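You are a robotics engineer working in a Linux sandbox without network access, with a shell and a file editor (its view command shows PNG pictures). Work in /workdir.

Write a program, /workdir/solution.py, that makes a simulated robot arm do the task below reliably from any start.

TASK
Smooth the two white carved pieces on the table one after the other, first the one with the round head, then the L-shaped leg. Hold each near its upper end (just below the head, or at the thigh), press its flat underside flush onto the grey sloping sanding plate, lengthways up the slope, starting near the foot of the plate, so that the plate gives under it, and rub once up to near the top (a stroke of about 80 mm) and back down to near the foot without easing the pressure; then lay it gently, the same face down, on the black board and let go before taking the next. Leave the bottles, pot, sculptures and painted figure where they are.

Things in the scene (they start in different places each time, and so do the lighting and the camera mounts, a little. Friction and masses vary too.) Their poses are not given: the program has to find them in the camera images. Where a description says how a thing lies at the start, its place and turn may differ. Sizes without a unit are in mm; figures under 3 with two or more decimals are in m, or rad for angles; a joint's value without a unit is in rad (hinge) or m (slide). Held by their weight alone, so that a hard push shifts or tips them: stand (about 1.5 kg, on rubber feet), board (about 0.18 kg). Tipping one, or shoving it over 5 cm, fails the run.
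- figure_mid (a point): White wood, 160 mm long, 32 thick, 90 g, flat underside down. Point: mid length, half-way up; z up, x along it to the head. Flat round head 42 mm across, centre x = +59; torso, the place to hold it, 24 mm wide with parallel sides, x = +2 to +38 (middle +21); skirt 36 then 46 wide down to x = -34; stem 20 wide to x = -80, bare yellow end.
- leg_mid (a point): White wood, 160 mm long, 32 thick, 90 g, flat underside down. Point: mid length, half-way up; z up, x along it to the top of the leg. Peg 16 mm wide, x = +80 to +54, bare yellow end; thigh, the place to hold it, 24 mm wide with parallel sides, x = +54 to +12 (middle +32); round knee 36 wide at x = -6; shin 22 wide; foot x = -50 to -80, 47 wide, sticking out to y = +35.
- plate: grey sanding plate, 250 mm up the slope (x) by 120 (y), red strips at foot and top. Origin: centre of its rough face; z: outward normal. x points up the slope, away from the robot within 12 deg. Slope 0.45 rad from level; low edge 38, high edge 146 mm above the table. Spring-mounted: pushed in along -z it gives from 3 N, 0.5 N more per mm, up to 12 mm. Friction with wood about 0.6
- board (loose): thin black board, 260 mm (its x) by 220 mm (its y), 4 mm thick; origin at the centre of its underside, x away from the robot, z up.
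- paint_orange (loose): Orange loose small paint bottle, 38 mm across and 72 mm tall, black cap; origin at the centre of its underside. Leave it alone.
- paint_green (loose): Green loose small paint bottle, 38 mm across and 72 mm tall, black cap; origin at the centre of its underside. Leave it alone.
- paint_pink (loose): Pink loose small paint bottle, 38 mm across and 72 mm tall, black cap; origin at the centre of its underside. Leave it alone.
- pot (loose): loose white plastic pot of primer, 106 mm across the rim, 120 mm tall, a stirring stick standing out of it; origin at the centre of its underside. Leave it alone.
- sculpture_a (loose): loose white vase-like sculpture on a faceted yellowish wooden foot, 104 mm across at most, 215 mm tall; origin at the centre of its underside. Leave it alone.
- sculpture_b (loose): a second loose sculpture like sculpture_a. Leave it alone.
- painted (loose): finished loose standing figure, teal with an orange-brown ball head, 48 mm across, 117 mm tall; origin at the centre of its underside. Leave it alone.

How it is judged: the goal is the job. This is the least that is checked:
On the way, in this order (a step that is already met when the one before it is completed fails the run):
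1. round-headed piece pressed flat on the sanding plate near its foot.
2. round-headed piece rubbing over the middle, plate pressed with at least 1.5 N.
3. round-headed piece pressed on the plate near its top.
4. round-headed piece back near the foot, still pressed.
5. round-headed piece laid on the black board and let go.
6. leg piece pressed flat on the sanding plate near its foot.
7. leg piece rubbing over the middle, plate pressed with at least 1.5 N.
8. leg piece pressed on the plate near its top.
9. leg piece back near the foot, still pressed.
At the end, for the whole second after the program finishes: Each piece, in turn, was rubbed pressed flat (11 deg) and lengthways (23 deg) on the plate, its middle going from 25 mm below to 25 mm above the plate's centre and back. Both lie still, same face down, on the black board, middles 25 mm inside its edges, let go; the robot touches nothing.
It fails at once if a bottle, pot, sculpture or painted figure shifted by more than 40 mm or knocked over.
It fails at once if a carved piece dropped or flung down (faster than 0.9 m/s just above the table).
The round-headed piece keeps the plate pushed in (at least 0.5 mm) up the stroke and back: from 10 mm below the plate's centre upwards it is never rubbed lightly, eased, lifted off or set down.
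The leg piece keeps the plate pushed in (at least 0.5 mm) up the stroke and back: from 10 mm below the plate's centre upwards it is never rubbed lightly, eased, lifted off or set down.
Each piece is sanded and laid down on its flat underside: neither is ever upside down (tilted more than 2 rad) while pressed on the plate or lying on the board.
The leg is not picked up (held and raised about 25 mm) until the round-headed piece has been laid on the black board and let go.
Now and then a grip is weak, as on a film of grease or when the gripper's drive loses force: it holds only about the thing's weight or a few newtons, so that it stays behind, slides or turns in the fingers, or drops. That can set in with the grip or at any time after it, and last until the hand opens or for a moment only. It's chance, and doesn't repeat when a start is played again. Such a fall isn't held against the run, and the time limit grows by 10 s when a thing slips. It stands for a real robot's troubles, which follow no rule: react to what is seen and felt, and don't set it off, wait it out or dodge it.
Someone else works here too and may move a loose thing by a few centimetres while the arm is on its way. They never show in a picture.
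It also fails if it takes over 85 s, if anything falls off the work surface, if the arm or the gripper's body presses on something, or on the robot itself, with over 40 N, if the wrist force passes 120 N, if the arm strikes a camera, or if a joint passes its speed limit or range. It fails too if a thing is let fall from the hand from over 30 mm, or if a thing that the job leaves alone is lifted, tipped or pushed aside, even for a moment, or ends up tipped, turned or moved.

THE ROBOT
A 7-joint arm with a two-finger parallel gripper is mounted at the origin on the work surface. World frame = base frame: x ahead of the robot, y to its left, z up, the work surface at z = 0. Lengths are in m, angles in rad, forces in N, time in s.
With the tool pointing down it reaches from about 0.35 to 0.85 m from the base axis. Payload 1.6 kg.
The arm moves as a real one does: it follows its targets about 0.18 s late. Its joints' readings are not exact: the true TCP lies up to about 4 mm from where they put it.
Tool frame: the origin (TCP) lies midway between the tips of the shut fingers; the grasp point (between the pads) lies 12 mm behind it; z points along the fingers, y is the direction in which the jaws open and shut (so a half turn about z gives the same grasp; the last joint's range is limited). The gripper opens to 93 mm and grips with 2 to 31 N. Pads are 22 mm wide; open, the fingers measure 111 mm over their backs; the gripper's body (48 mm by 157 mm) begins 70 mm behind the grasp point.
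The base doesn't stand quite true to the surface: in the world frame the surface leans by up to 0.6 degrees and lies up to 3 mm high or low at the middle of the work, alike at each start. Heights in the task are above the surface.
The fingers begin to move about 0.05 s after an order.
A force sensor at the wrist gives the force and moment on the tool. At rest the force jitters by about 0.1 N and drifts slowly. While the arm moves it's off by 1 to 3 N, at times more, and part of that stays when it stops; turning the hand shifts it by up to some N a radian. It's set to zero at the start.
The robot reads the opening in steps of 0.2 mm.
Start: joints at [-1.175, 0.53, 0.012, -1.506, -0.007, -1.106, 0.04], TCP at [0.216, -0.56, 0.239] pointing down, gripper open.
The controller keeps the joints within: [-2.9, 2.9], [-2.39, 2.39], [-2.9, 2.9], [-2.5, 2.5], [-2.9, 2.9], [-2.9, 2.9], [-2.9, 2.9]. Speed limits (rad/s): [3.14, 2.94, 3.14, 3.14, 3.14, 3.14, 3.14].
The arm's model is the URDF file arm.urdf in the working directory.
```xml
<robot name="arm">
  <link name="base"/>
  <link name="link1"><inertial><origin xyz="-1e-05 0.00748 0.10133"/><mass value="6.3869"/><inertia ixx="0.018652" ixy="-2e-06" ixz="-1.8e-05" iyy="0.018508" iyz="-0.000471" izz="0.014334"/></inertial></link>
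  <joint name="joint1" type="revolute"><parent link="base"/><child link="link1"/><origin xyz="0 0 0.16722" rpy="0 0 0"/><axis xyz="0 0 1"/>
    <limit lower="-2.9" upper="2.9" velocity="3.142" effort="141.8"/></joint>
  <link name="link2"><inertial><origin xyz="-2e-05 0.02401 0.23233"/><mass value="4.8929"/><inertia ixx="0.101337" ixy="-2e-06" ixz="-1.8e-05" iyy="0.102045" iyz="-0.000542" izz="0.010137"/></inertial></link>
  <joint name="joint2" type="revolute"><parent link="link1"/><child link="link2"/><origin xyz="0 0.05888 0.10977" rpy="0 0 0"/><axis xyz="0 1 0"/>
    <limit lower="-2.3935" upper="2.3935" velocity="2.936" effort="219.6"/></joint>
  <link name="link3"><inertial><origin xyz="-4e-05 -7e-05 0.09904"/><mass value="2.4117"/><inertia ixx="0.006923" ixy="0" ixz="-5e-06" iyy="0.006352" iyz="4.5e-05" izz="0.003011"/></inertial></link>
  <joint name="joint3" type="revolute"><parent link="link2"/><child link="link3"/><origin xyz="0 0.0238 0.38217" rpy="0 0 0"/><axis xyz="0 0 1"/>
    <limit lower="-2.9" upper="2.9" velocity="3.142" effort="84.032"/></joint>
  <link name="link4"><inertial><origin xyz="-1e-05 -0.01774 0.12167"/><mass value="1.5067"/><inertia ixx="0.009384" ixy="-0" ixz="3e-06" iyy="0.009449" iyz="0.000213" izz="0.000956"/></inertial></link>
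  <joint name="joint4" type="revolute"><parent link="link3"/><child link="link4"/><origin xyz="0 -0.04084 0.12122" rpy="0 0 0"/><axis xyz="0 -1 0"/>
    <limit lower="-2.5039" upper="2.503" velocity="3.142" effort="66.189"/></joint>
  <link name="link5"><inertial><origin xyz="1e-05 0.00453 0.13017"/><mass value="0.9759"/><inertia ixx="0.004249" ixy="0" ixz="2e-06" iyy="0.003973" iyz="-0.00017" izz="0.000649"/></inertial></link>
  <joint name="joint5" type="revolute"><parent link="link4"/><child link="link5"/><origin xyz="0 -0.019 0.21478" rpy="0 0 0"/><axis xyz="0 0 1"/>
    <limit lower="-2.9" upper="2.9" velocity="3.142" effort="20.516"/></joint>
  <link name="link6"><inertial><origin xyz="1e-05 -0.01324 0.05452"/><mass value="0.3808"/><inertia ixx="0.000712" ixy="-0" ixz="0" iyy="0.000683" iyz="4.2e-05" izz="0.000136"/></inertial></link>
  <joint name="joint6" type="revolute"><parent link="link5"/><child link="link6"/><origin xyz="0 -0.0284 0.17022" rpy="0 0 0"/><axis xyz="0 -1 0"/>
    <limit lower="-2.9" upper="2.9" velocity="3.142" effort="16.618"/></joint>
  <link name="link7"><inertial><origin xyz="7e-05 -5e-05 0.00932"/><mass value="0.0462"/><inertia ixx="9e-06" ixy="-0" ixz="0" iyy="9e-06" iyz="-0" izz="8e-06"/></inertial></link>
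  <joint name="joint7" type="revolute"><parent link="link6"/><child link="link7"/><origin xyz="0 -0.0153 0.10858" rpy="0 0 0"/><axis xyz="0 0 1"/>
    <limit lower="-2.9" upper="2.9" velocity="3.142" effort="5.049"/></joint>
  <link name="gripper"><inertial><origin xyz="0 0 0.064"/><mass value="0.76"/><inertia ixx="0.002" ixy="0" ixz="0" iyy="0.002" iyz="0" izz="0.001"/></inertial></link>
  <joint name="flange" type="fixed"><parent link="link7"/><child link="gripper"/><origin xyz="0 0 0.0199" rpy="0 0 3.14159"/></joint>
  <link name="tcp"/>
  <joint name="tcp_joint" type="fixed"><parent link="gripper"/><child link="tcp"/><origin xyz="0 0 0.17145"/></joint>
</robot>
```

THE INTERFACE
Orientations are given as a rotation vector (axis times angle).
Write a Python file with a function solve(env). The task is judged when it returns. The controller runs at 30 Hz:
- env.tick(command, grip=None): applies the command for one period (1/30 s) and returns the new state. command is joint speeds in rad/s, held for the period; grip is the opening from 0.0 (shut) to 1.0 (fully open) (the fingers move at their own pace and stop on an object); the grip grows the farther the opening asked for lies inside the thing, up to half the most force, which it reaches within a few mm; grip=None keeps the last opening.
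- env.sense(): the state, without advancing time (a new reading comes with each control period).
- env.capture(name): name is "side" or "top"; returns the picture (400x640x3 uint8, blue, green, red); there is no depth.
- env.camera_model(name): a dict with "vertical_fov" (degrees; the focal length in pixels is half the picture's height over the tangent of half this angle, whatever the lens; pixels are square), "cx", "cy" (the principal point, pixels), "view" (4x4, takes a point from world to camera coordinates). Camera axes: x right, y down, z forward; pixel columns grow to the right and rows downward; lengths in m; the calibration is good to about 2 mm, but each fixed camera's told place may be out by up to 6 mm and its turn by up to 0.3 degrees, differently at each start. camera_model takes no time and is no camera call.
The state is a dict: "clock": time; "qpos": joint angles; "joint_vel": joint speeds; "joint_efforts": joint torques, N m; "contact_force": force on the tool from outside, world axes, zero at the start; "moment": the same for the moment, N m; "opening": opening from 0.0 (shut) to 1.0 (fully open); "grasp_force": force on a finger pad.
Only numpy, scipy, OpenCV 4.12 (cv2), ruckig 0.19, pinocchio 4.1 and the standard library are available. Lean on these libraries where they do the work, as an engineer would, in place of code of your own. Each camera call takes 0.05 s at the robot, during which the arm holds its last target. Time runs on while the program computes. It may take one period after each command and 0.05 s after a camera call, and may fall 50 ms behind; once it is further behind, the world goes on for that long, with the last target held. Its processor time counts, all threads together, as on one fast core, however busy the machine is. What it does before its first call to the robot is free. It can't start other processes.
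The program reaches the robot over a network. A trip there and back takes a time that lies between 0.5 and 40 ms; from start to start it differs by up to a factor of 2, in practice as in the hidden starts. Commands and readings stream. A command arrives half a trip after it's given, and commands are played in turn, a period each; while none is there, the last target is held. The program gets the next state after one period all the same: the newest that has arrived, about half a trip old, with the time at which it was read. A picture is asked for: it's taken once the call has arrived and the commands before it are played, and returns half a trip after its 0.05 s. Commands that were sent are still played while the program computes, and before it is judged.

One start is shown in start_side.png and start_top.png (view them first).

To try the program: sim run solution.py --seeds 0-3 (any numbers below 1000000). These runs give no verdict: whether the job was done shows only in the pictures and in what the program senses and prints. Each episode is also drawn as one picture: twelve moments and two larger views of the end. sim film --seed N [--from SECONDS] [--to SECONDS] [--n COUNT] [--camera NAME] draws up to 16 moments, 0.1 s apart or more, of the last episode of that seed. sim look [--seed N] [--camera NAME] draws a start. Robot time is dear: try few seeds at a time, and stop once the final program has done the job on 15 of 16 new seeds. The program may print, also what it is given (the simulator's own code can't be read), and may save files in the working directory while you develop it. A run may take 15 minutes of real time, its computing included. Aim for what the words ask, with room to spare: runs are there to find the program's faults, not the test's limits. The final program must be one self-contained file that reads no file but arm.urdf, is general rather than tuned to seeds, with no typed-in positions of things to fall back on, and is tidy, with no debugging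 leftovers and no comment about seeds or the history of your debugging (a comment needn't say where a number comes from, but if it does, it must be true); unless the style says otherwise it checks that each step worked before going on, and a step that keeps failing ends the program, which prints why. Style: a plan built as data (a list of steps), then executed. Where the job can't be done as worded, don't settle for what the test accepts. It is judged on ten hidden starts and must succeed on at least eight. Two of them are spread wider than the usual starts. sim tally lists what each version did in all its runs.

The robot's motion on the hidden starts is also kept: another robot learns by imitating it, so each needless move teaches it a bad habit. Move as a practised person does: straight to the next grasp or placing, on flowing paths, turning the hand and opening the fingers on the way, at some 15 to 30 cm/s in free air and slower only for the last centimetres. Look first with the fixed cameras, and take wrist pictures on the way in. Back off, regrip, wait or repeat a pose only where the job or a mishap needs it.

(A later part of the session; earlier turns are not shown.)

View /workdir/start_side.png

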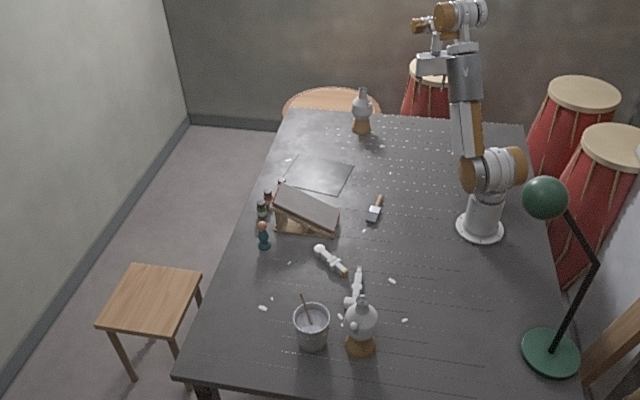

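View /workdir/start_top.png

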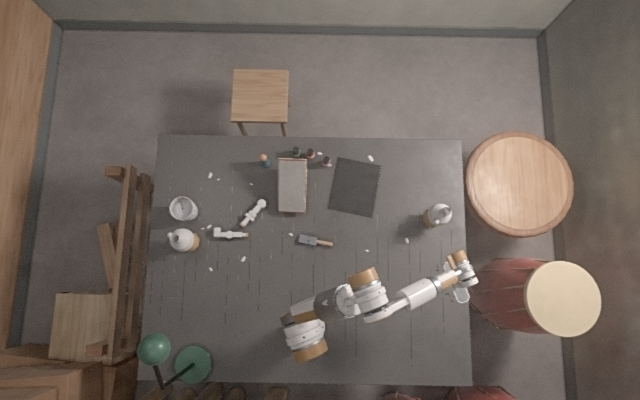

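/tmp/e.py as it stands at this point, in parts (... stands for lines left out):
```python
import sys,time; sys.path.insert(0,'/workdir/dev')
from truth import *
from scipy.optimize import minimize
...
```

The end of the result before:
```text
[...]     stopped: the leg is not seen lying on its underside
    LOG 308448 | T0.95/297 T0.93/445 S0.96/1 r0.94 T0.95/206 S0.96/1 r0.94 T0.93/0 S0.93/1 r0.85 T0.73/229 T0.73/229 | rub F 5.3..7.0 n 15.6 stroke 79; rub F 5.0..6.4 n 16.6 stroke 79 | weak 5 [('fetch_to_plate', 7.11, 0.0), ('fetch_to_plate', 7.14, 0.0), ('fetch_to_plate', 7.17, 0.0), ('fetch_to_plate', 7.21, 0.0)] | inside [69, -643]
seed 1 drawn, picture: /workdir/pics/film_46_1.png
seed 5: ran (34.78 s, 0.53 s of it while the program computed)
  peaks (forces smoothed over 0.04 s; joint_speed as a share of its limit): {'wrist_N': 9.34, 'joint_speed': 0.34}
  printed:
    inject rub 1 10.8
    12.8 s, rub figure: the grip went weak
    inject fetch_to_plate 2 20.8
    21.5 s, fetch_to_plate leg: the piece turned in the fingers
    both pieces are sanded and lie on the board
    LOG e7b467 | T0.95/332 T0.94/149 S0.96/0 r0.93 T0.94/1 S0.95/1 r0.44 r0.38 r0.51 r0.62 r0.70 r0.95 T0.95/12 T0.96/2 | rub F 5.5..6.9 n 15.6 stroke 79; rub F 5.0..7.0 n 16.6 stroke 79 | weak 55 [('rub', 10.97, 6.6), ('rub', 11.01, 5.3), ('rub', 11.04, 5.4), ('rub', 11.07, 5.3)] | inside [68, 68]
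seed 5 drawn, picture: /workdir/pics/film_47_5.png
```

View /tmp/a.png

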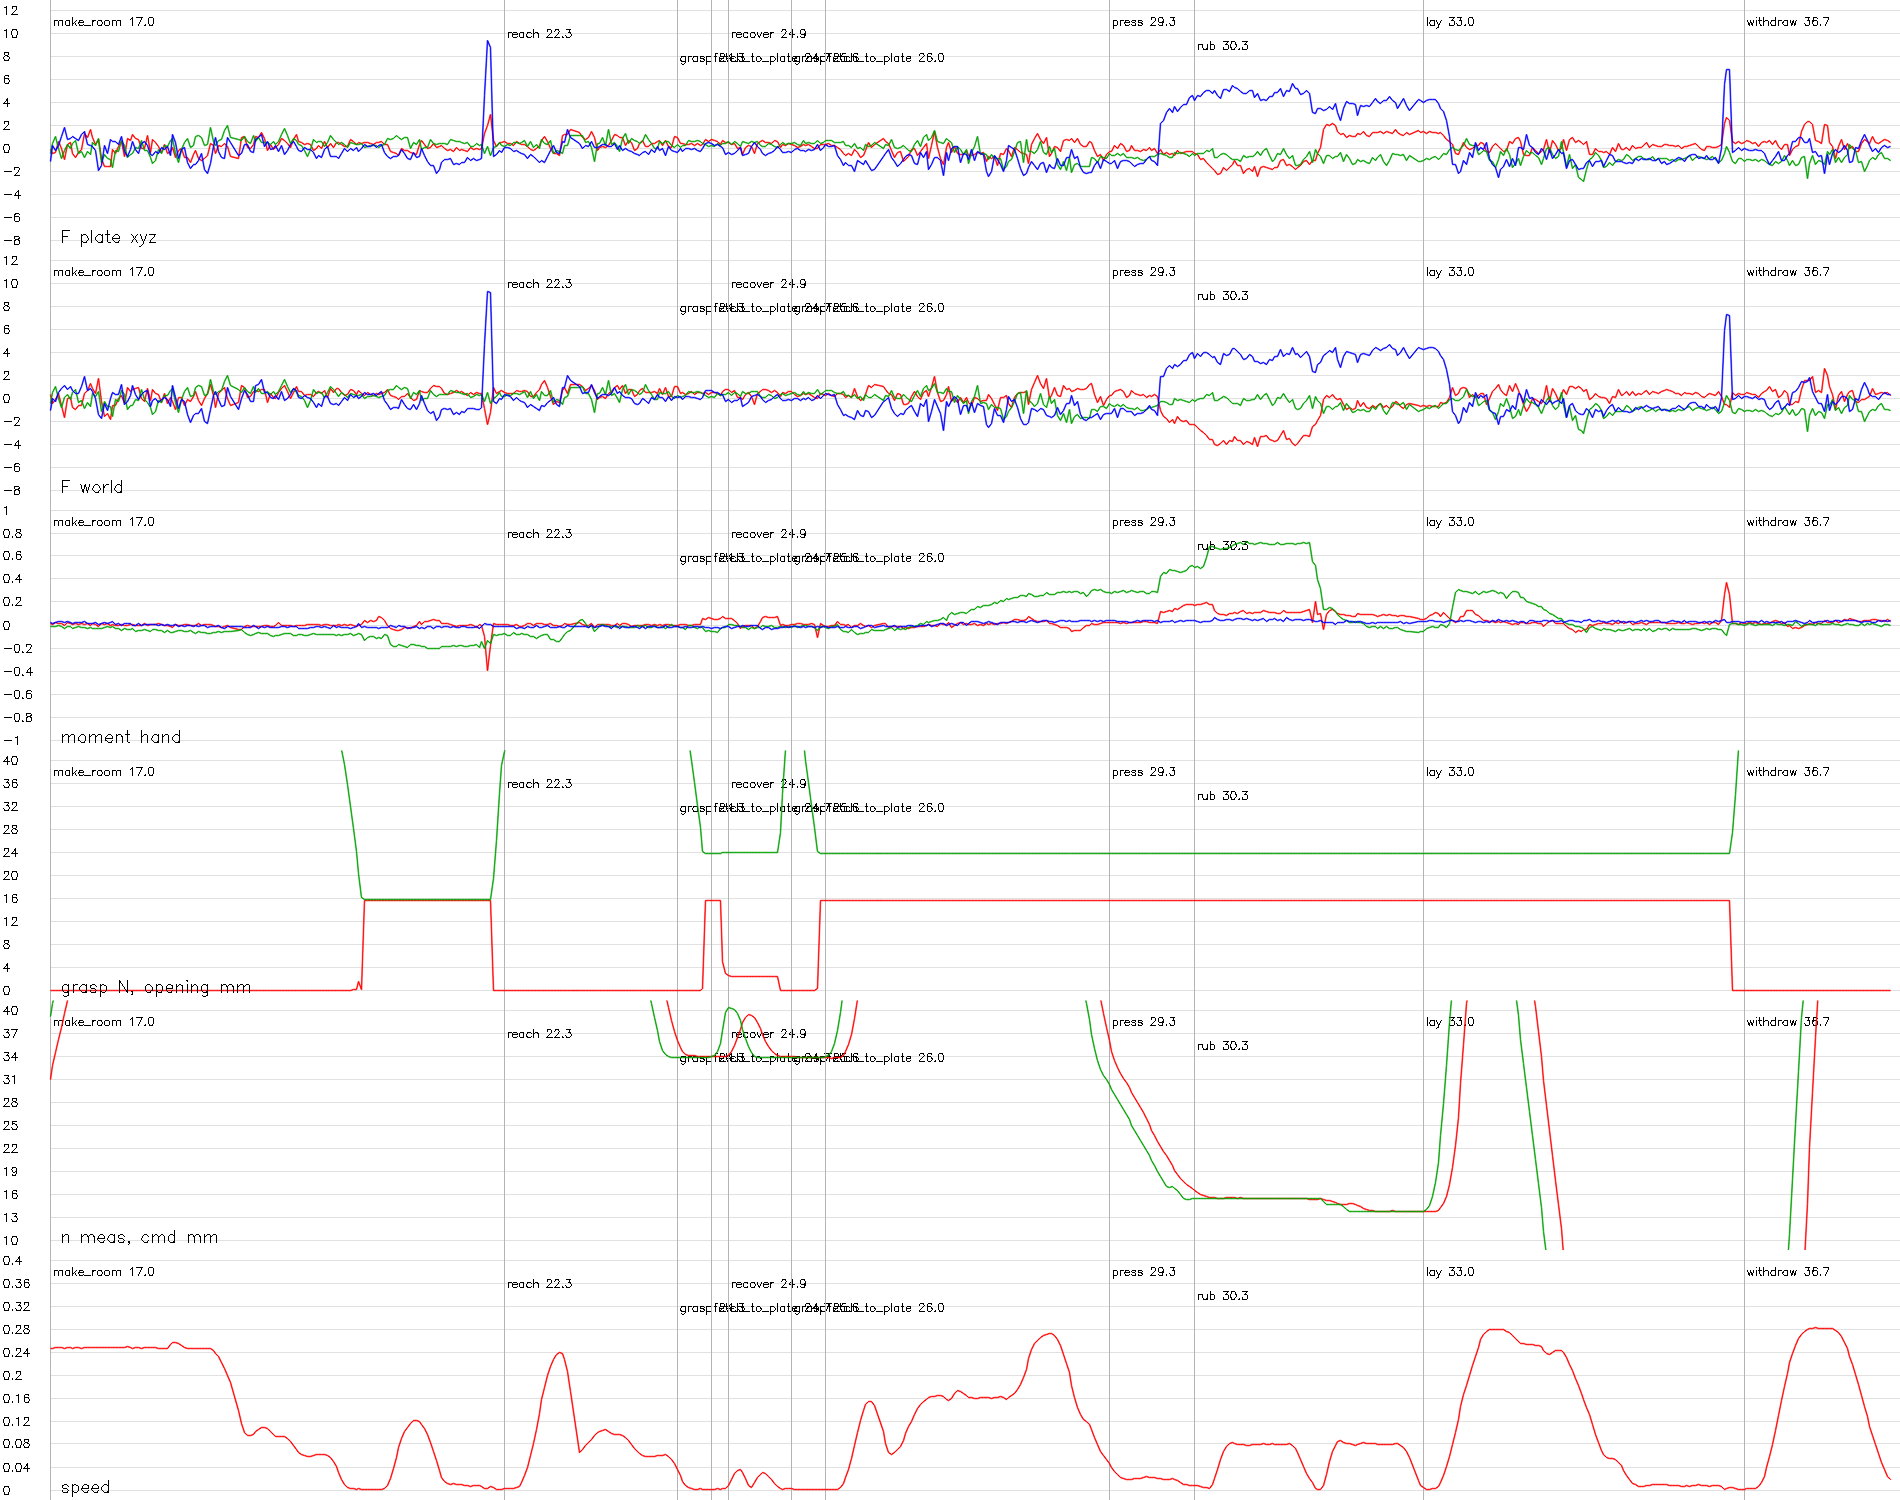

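```bash
cd /workdir; python3 - <<'E'
import pickle,cv2,numpy as np
d=pickle.load(open('/workdir/data/run_308448.pkl','rb'))
P=[p for p in d['pics'] if p[0]=='recover']
cv2.imwrite('/tmp/b.png',np.vstack([cv2.resize(p[2][130:270,200:450],None,fx=4,fy=4,interpolation=cv2.INTER_CUBIC) for p in P[:2]]))
E
sim film --seed 1 --from 36.4 --to 38 --n 12
```

View /tmp/b.png

View /workdir/pics/film_46_1.png

```text
picture: /workdir/pics/part_2_1.png
```

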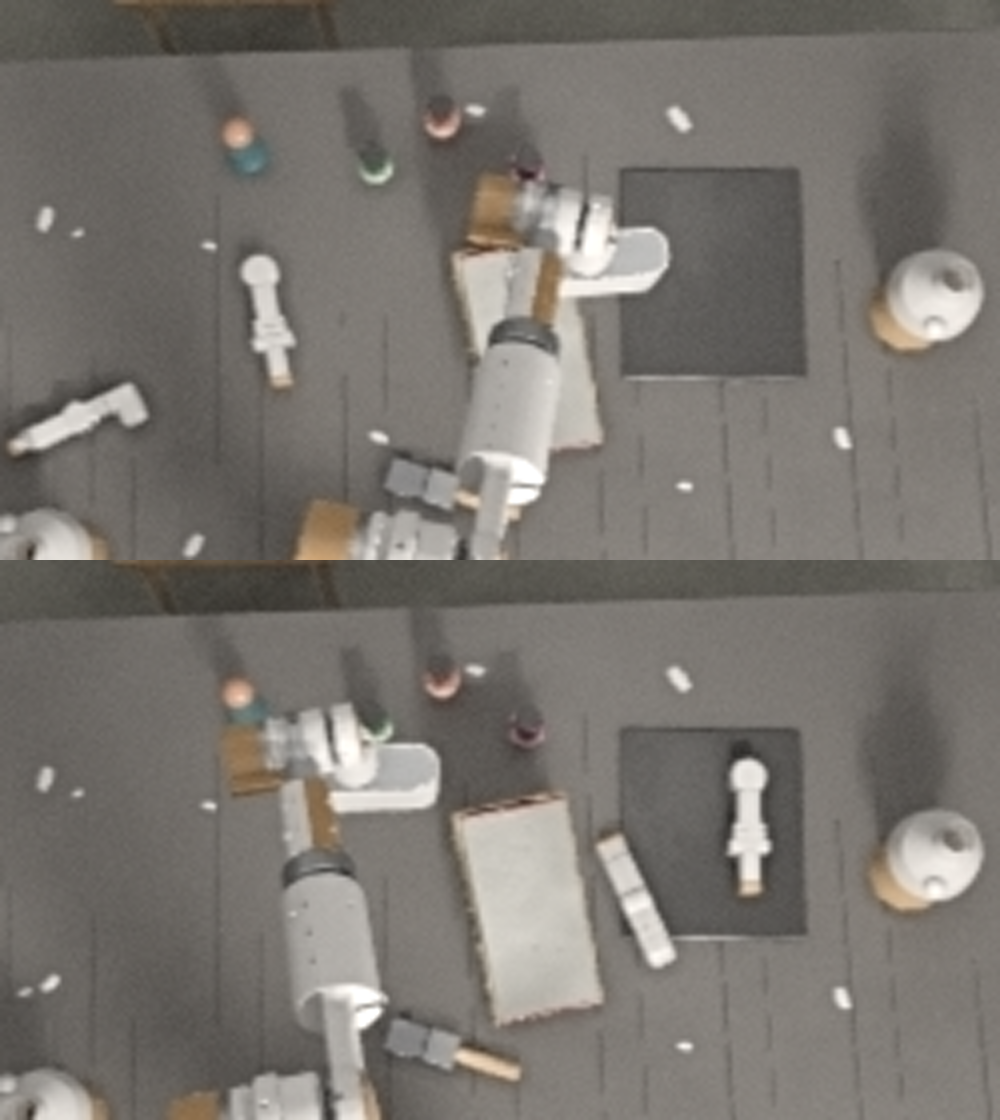

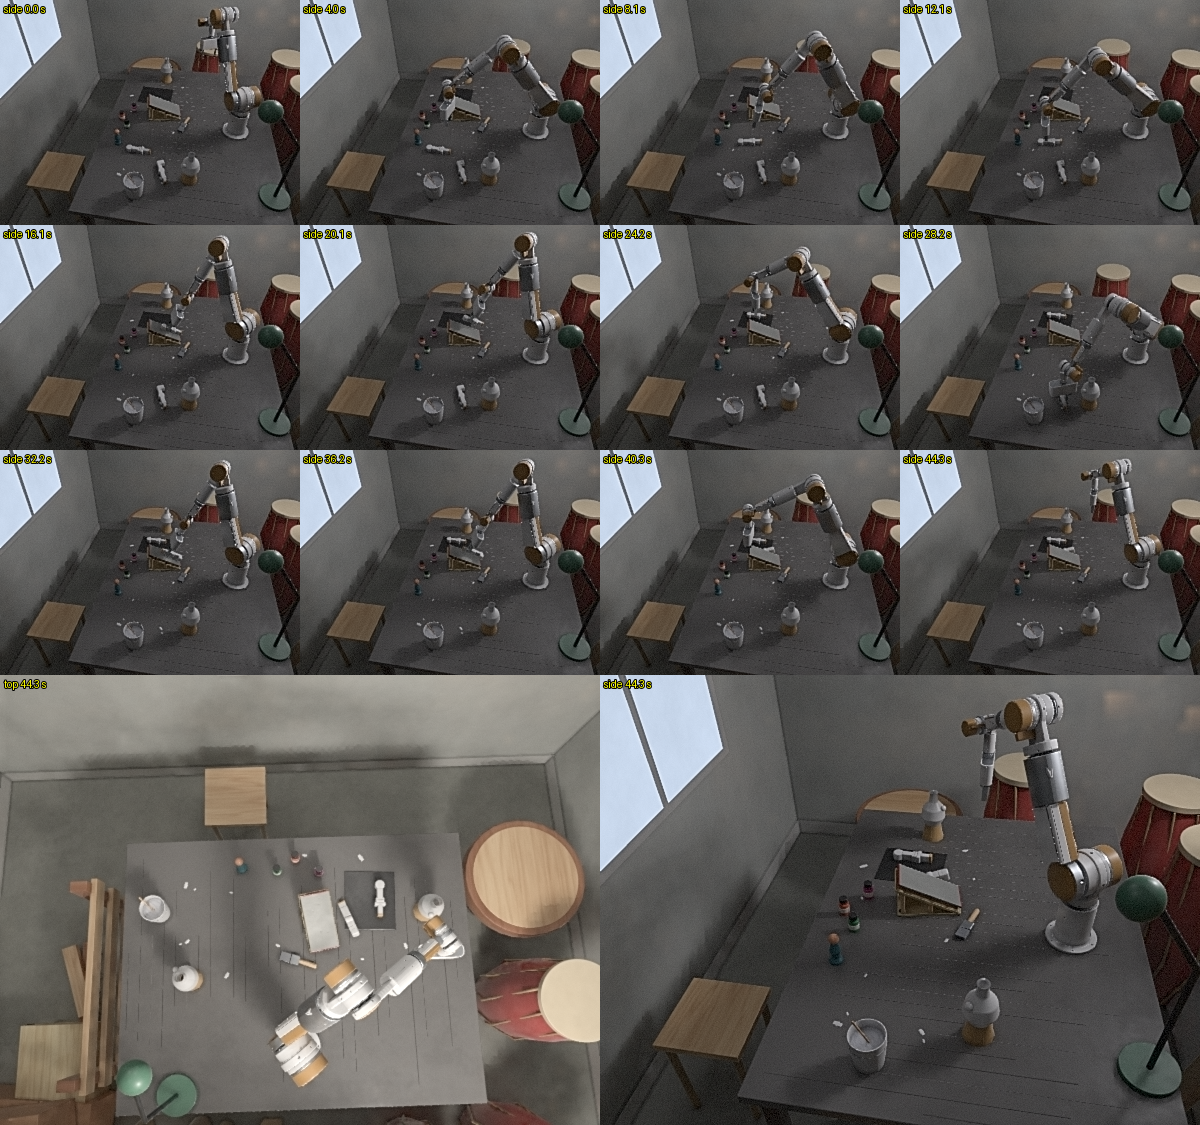

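```bash
cd /workdir; python3 - <<'E'
s=open('dev/p3_job.py').read()
def rep(a,b,n=1):
    global s
    assert s.count(a)>=1,a
    s=s.replace(a,b)
def between(a,b,new):
    global s
    i=s.index(a); j=s.index(b,i); s=s[:i]+new+s[j:]
between("    def travel(","    def brake(",'''    def travel(self, path, stages, distance=0.0, feel_from=0.0):
        """Follow a path in stages of (distance short of its end, top speed, speed on getting there);
        returns the distance covered. Past the distance feel_from, a bump ends the travel."""
        for short, speed, end_speed in stages:
            if distance < path.length - short:
                for distance in self.glide(distance, path.length - short, speed, end_speed):
                    self.tick(path.at(distance))
                    if distance > feel_from and np.linalg.norm(self.force(1) - self.usual_force()) > BUMP:
                        self.width = None
                        self.tick(np.r_[self.position - self.velocity[:3] * DT, self.pose[3:]])
                        self.velocity = np.zeros(5)
                        raise Failure("the hand bumped into something")
        return distance

    def lead(self, path, distance):
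        """Before a picture on the way: put the target ahead, so that the arm flows on while the target
        is held. Returns the distance from which to go on."""
        velocity, ahead = self.velocity, self.speed * 0.045
        distance += self.speed * DT + ahead
        self.tick(path.at(distance))
        self.velocity = velocity
        return distance + ahead

    def go(self, *poses, speed=0.15):
        """A short move in or near contact."""
        self.travel(Path([self.pose, *poses]), [(0, speed, 0)], feel_from=np.inf)

''')
rep("FIRM = 10.0","BUMP = 8.0  # N of sudden change in the wrist force\nFIRM = 10.0")
rep("        self.sanded = set()\n","        self.sanded, self.laid = set(), set()\n")
between("    def track(self","    def clutter(",'''    def find(self, name, view, window, turn):
        """Update a piece's pose from a view; returns whether it was seen in the window."""
        camera, picture, clear = view
        clear = clear.copy()
        for other, pose in self.scene.pieces.items():
            if other != name:
                hide_piece(camera, clear, other, pose, 0.0)
        pose, quality = FINDERS[name].search(camera, picture, clear, window, turn)
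        if quality > 0.79:
            self.scene.pieces[name] = self.scene.resting(pose)
        return quality > 0.79

    def track(self, name, view):
        """Find a piece near where it last lay."""
        return self.find(name, view, Window(self.scene.pieces[name], (0.06, 0.06), 0), 30)

    def search(self, name, view):
        """Find a piece anywhere on the table."""
        return self.find(name, view, work_area(THICKNESS / 2, 0), 180)

    def track_board(self, view):
        """Update the board's pose and those of the pieces laid on it."""
        pose, quality = find_board(*view, near=self.scene.board)
        if quality > 0.3:
            self.scene.board = pose
        for name in self.laid:
            self.track(name, view)

''')
between("    def search(self, name, view):\n        \"\"\"Find a piece anywhere on the table; returns","    def make_room","")
rep("hide_piece(top, clear, name, pose)","hide_piece(top, clear, name, pose, 20 * MM)")
rep('''        distance = robot.travel(path, [(self.LOOK_SHORT, FAST, 0.15)])
''','''        distance = robot.lead(path, robot.travel(path, [(self.LOOK_SHORT, FAST, 0.15)]))
''')
rep("LOOK_SHORT = 0.085","LOOK_SHORT = 0.1")
rep("[(0.028, 0.11, 0.06), (0, 0.06, 0)], distance)","[(0.028, 0.14, 0.06), (0, 0.06, 0)], distance)")
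rep('''            distance = robot.travel(path, [(path.length - 0.06, 0.15, 0.13)])
''','''            distance = robot.lead(path, robot.travel(path, [(path.length - 0.05, 0.15, 0.15)], feel_from=0.05))
''')
rep("[(0.012, FAST, 0.06), (0, 0.06, end_speed)], distance)","[(0.008, FAST, 0.05), (0, 0.05, end_speed)], distance, feel_from=distance or 0.12)")
rep("[(0, 0.12, SETTLING)])\n                self.put_down(spot)","[(0, 0.12, SETTLING)],\n                             feel_from=0.03)\n                self.put_down(spot)")
between("    def rub(","    def glance(",'''    def rub(self, name):
        """One stroke up the plate and back, at the depth found by pressing; deeper if the pressure sags."""
        robot = self.robot
        robot.patience = np.inf  # while the pressure holds, the stroke is not broken off
        along, depth = self.along(), self.depth(robot.pose[:3])
        pressed = depth
        for end in (STROKE / 2, -STROKE / 2):
            robot.velocity = np.zeros(5)
            for distance in robot.glide(0, abs(end - along), 0.08, 0):
                if self.pressure(3) < PRESS_FORCE - 1.4:
                    depth = min(depth + 0.015 * DT, DEEPEST)
                robot.tick(self.grip.hand(self.scene.on_plate(along + np.sign(end) * distance, depth)))
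                if self.pressure(6) < PLATE_PRELOAD:
                    raise Failure("the pressure was lost during the stroke")
            along = end
        self.sanded.add(name)
        self.track_board(self.look("top"))
        robot.patience = 1
        robot.tick()
        if depth > pressed + 2 * MM and self.pressure(6) < PRESS_FORCE - 0.5:
            raise Failure("the piece slid in the fingers")

    def lay(self, name):
        place = choose_place(self.scene, self.grip, self.SIDES[name])
        self.carry(moved(self.grip.hand(place), UP * 2.5 * MM), SETTLING)
        self.put_down(place)
        self.laid.add(name)

    def put_down(self, place):
        """Lower the piece until it is felt to rest, and let go. Pushing on levels a piece that has
        turned in the fingers."""
        robot, floor, resting = self.robot, self.grip.hand(place)[2], False
        robot.patience = np.inf
        while not resting and robot.pose[2] > floor - 7 * MM:
            robot.tick(moved(robot.pose, -UP * SETTLING * DT))
            push = robot.force(1)[2] - robot.usual_force()[2]
            resting = push > (1.3 if robot.position[2] < floor + 2 * MM else 5.0)
        robot.pose = np.r_[robot.pose[:2], robot.position[2], robot.pose[3:]]
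        robot.open(self.grip.opening)
        self.scene.pieces[self.grip.name] = place
        if not resting:
            raise Failure("the piece was not felt to come to rest")

''')
between("    def withdraw(","    def stand_aside",'''    def withdraw(self, _):
        """Lift the hand away from the board."""
        self.stand_aside(self.scene.board[:3], 1, 0.35)

    def confirm(self, name):
        view = self.look("top")
        self.track_board(view)
        if not (self.track(name, view) and self.lies_on_board(name)):
            self.laid.discard(name)
            raise Failure("it is not seen lying well inside the board")

    def lies_on_board(self, name):
        """Whether a piece's middle is well inside the board's edges and no part of it juts out far."""
        pose = self.scene.pieces[name]
        outline = to_local(self.scene.board, to_world(pose, at_height(SHAPES[name].corners(), 0.0)))[:, :2]
        return self.scene.inside_board(pose) > 35 * MM and box_distance(outline, BOARD_HALF).max() < 15 * MM

''')
rep('''    def pressure(self''','''    def along(self):
        """How far up from the plate's centre the held piece's middle is."""
        return to_local(self.scene.plate, self.grip.piece(self.robot.pose)[:3])[0]

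    def pressure(self''')
rep("along, depth = to_local(self.scene.plate, self.grip.piece(robot.pose)[:3])[0], self.depth(robot.pose[:3])\n        readings = []","along, depth, readings = self.along(), self.depth(robot.pose[:3]), []")
rep("depth > PRESS_DEPTH + 5.5 * MM","depth > DEEPEST")
between("    def recover(","    def set_down_hanging",'''    def recover(self, name, step, failure):
        """Get back to a known state after a failed step; returns the step to go on with."""
        robot = self.robot
        robot.width = None
        robot.brake()
        if isinstance(failure, Cramped):
            return Job.make_room
        if robot.holding and step in (Job.press, Job.rub) and self.regrip_on_plate():
            return Job.press
        if robot.holding and np.linalg.norm(robot.pose[:3] - self.grasped_at[:3]) < 0.095:
            robot.go(moved(self.grasped_at, UP * (robot.pose[2] - self.grasped_at[2]) / 2), self.grasped_at)
            robot.wait(0.15)
            robot.open(self.grip.opening)
            return Job.make_room if step is Job.make_room else Job.grasp
        if robot.holding:
            self.set_down_hanging(name)
        self.find_again(name)
        if name in self.sanded and self.lies_on_board(name):
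            self.laid.add(name)
        return Job.make_room

    def regrip_on_plate(self):
        """Renew the grip at the foot of the plate; returns whether that worked. It has to be quick,
        as the piece starts to slide down the slope when it is let go."""
        robot, grip, shape = self.robot, self.grip, SHAPES[self.grip.name]
        if grip.hold > shape.hold + REGRIP_SLIDE:
            return False
        start = -STROKE / 2 + REGRIP_SLIDE * MM
        robot.go(grip.hand(self.scene.on_plate(min(start, self.along()), self.depth(robot.pose[:3]))), speed=0.08)
        robot.go(grip.hand(self.scene.on_plate(self.along(), 0.0)), speed=0.04)
        robot.wait(0.15)
        robot.opening = grip.width + 6 * MM
        robot.wait(2 * DT)
        robot.opening = 0.0
        robot.wait(0.25)
        if not robot.holding:
            return False
        holds = grip.hold + np.arange(REGRIP_SLIDE + 1)
        self.grip = Grip(grip.name, max(hold for hold in holds if shape.width(hold * MM) <= grip.width), grip.tilt)
        robot.width, robot.patience, robot.weak_for = robot.gap, 4, 0
        return True

''')
rep('''    @property
    def speed''','''    @property
    def holding(self):
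        return self.opening == 0 and self.gap > 12 * MM

    @property
    def speed''')
rep("FIRM = 10.0","REGRIP_SLIDE = 10  # mm that a piece slides down the plate during a regrip\nFIRM = 10.0")
rep("hanging, name, drop=0), [(0, 0.2, 0)])","hanging, name, drop=0), [(0, 0.2, 0)],\n                         feel_from=0.08)")
i=s.index("# ---------------------------------------------------------------- the plan")
s=s[:i]+'''# ---------------------------------------------------------------- the plan

PLAN = [
    (Job.survey, None),

    (Job.make_room, "figure"),
    (Job.reach, "figure"),
    (Job.grasp, "figure"),
    (Job.bring_to_plate, "figure"),
    (Job.press, "figure"),
    (Job.rub, "figure"),
    (Job.lay, "figure"),

    (Job.glance, "leg"),
    (Job.make_room, "leg"),
    (Job.reach, "leg"),
    (Job.grasp, "leg"),
    (Job.bring_to_plate, "leg"),
    (Job.press, "leg"),
    (Job.rub, "leg"),
    (Job.lay, "leg"),

    (Job.withdraw, None),
    (Job.confirm, "figure"),
    (Job.confirm, "leg"),
]
TRIES = 5


def already_done(job, step, name):
    """After a mishap the plan is taken up at an earlier step; what was finished is not done again."""
    if name in job.laid:
        return step is not Job.confirm
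    return name in job.sanded and step in (Job.bring_to_plate, Job.press, Job.rub)


def execute(job, plan):
    index, failure, failures = 0, None, Counter()
    while index < len(plan):
        step, name = plan[index]
        try:
            if failure and name:
                index = plan.index((job.recover(name, step, failure), name))
            elif already_done(job, step, name):
                index += 1
            else:
                step(job, name)
                index += 1
            failure = None
        except Failure as error:
            failure, label = error, f"{step.__name__} {name or ''}".strip()
            print(f"{job.robot.state['clock']:.1f} s, {label}: {failure}")
            failures[label] += 1
            if failures[label] >= TRIES:
                raise Abort(f"{label} keeps failing: {failure}") from failure


def solve(env):
    try:
        execute(Job(env), PLAN)
    except Abort as reason:
        print(f"stopped: {reason}")
    else:
        print("both pieces are sanded and lie on the board")
'''
rep("fetch_to_plate","bring_to_plate")
open('dev/p3_job.py','w').write(s)
s=open('dev/p2_motion.py').read()
rep("TIGHT = 9","DEEPEST = PRESS_DEPTH + 5.5 * MM  # any deeper, the piece must be sliding up in the fingers\nTIGHT = 9")
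open('dev/p2_motion.py','w').write(s)
s=open('dev/p1_vision.py').read()
rep("pose, margin=20 * MM)","pose, margin)"); rep("window, turn=180)","window, turn)")
open('dev/p1_vision.py','w').write(s)
s=open('dev/wrap.py').read()
rep("=='solve' and 'job'","=='execute' and 'job'"); rep("fetch_to_plate","bring_to_plate")
open('dev/wrap.py','w').write(s)
E
sh dev/build.sh
sim run grab.py --seeds 24-83 > /tmp/o.txt; python3 - <<'E'
import re,os
for s,h in re.findall(r'seed (\d+):.*?HASH (\w+)',open('/tmp/o.txt').read(),re.S): os.rename(f'data/g_{h}.pkl',f'data/s{s}.pkl')
E
cat > dev/offline.py <<'E'
import sys,time,pickle
sys.path.insert(0,'/workdir'); sys.path.insert(0,'/workdir/dev')
from solution import *
import truth
np.set_printoptions(precision=2,suppress=True,linewidth=220)
class E0:
    def __init__(s,d): s.d=d
    def sense(s): return s.d['state']
    def camera_model(s,n): return s.d[n+'_m']
    def capture(s,n): return s.d[n][0]
E=[];ims=[];ST=[]
for s in range(84):
    d=truth.load(s); j=Job(E0(d))
    try: j.survey(None)
    except Failure as f: print(s,'FAIL',f); continue
    sc=j.scene; top=j.cameras['top']; X=np.array([.55,.3,.02]); e=(top.locate(truth.pr(d['top_P'],X),.02)-X)[:2]*1e3; E.append(e)
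    pickle.dump((sc.plate,sc.board,sc.bystanders,sc.pieces,j.edges,d['top_m'],top.matrix),open(f'data/scene{s}.pkl','wb'))
    c=Counter(k for k,_ in sc.bystanders); p0=dict(sc.pieces); v=j.look('side'); dd=[]
    for n in SHAPES:
        ok=j.track(n,v); dd.append(np.linalg.norm(sc.pieces[n][:2]-p0[n][:2])*1e3 if ok else -1)
    ST.append(np.r_[sc.plate[[0,1,3]],sc.board[[0,1,3]],p0['figure'][:2],p0['leg'][:2]])
    if np.linalg.norm(e)>3.5 or c['sculpture']!=2 or c['pot']!=1 or c['painted']!=1 or min(dd)<0 or max(dd)>3.5: print(s,e,dict(c),np.array(dd))
    im=cv2.resize(d['top'][0],None,fx=1.5,fy=1.5,interpolation=cv2.INTER_CUBIC)
    def dr(P,c):
        for u in top.project(P): im[int(round(u[1]*1.5+.25))%600,int(round(u[0]*1.5+.25))%960]=c
    dr(to_world(sc.plate,rectangle_outline(PLATE_HALF,count=60)[0]),(0,255,0)); dr(to_world(sc.board,rectangle_outline(BOARD_HALF,count=60)[0]),(0,255,255))
    for k,xy in sc.bystanders: dr(silhouette(top,PROFILES[k],xy)[0],(0,0,255))
    for n,p in p0.items(): dr(to_world(p,at_height(SHAPES[n].corners(),.01)),(255,0,0))
    im=im[190:440,215:715].copy(); cv2.putText(im,str(s),(5,20),0,.7,(0,255,255),2); ims.append(im)
print(np.mean(E,0),np.std(E,0),np.abs(E).max(0)); print(np.min(ST,0)); print(np.max(ST,0))
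for k,o in enumerate((24,52)): cv2.imwrite(f'/tmp/{"ab"[k]}.png',np.vstack([np.hstack(ims[i:i+4]) for i in range(o,o+28+4*k,4)]))
E
OMP_NUM_THREADS=1 python3 dev/offline.py
```

View /tmp/a.png

View /tmp/b.png

```text
46 [-0.16 -0.02] {'sculpture': 2, 'pot': 1, 'painted': 1, 'bottle': 3} [ 0.58 -1.  ]
60 [-0.9  -0.54] {'sculpture': 2, 'pot': 1, 'painted': 1, 'bottle': 3} [-1.    0.55]
70 [ 1.52 -1.03] {'sculpture': 2, 'pot': 1, 'painted': 1, 'bottle': 3} [-1 -1]
72 [-0.18 -0.92] {'sculpture': 2, 'pot': 1, 'bottle': 5} [0.95 1.52]
74 [ 0.99 -3.52] {'sculpture': 2, 'pot': 1, 'painted': 1, 'bottle': 3} [1.58 0.67]
83 [-0.39 -0.8 ] {'sculpture': 2, 'pot': 1, 'painted': 1, 'bottle': 2} [ 1.12 -1.  ]
[-0.48 -0.37] [0.82 1.36] [2.45 3.52]
[ 0.44 -0.15 -0.2   0.38 -0.43 -0.25  0.39  0.1   0.36  0.08]
[ 0.69  0.12  0.2   0.65 -0.19  0.25  0.66  0.49  0.68  0.53]
```

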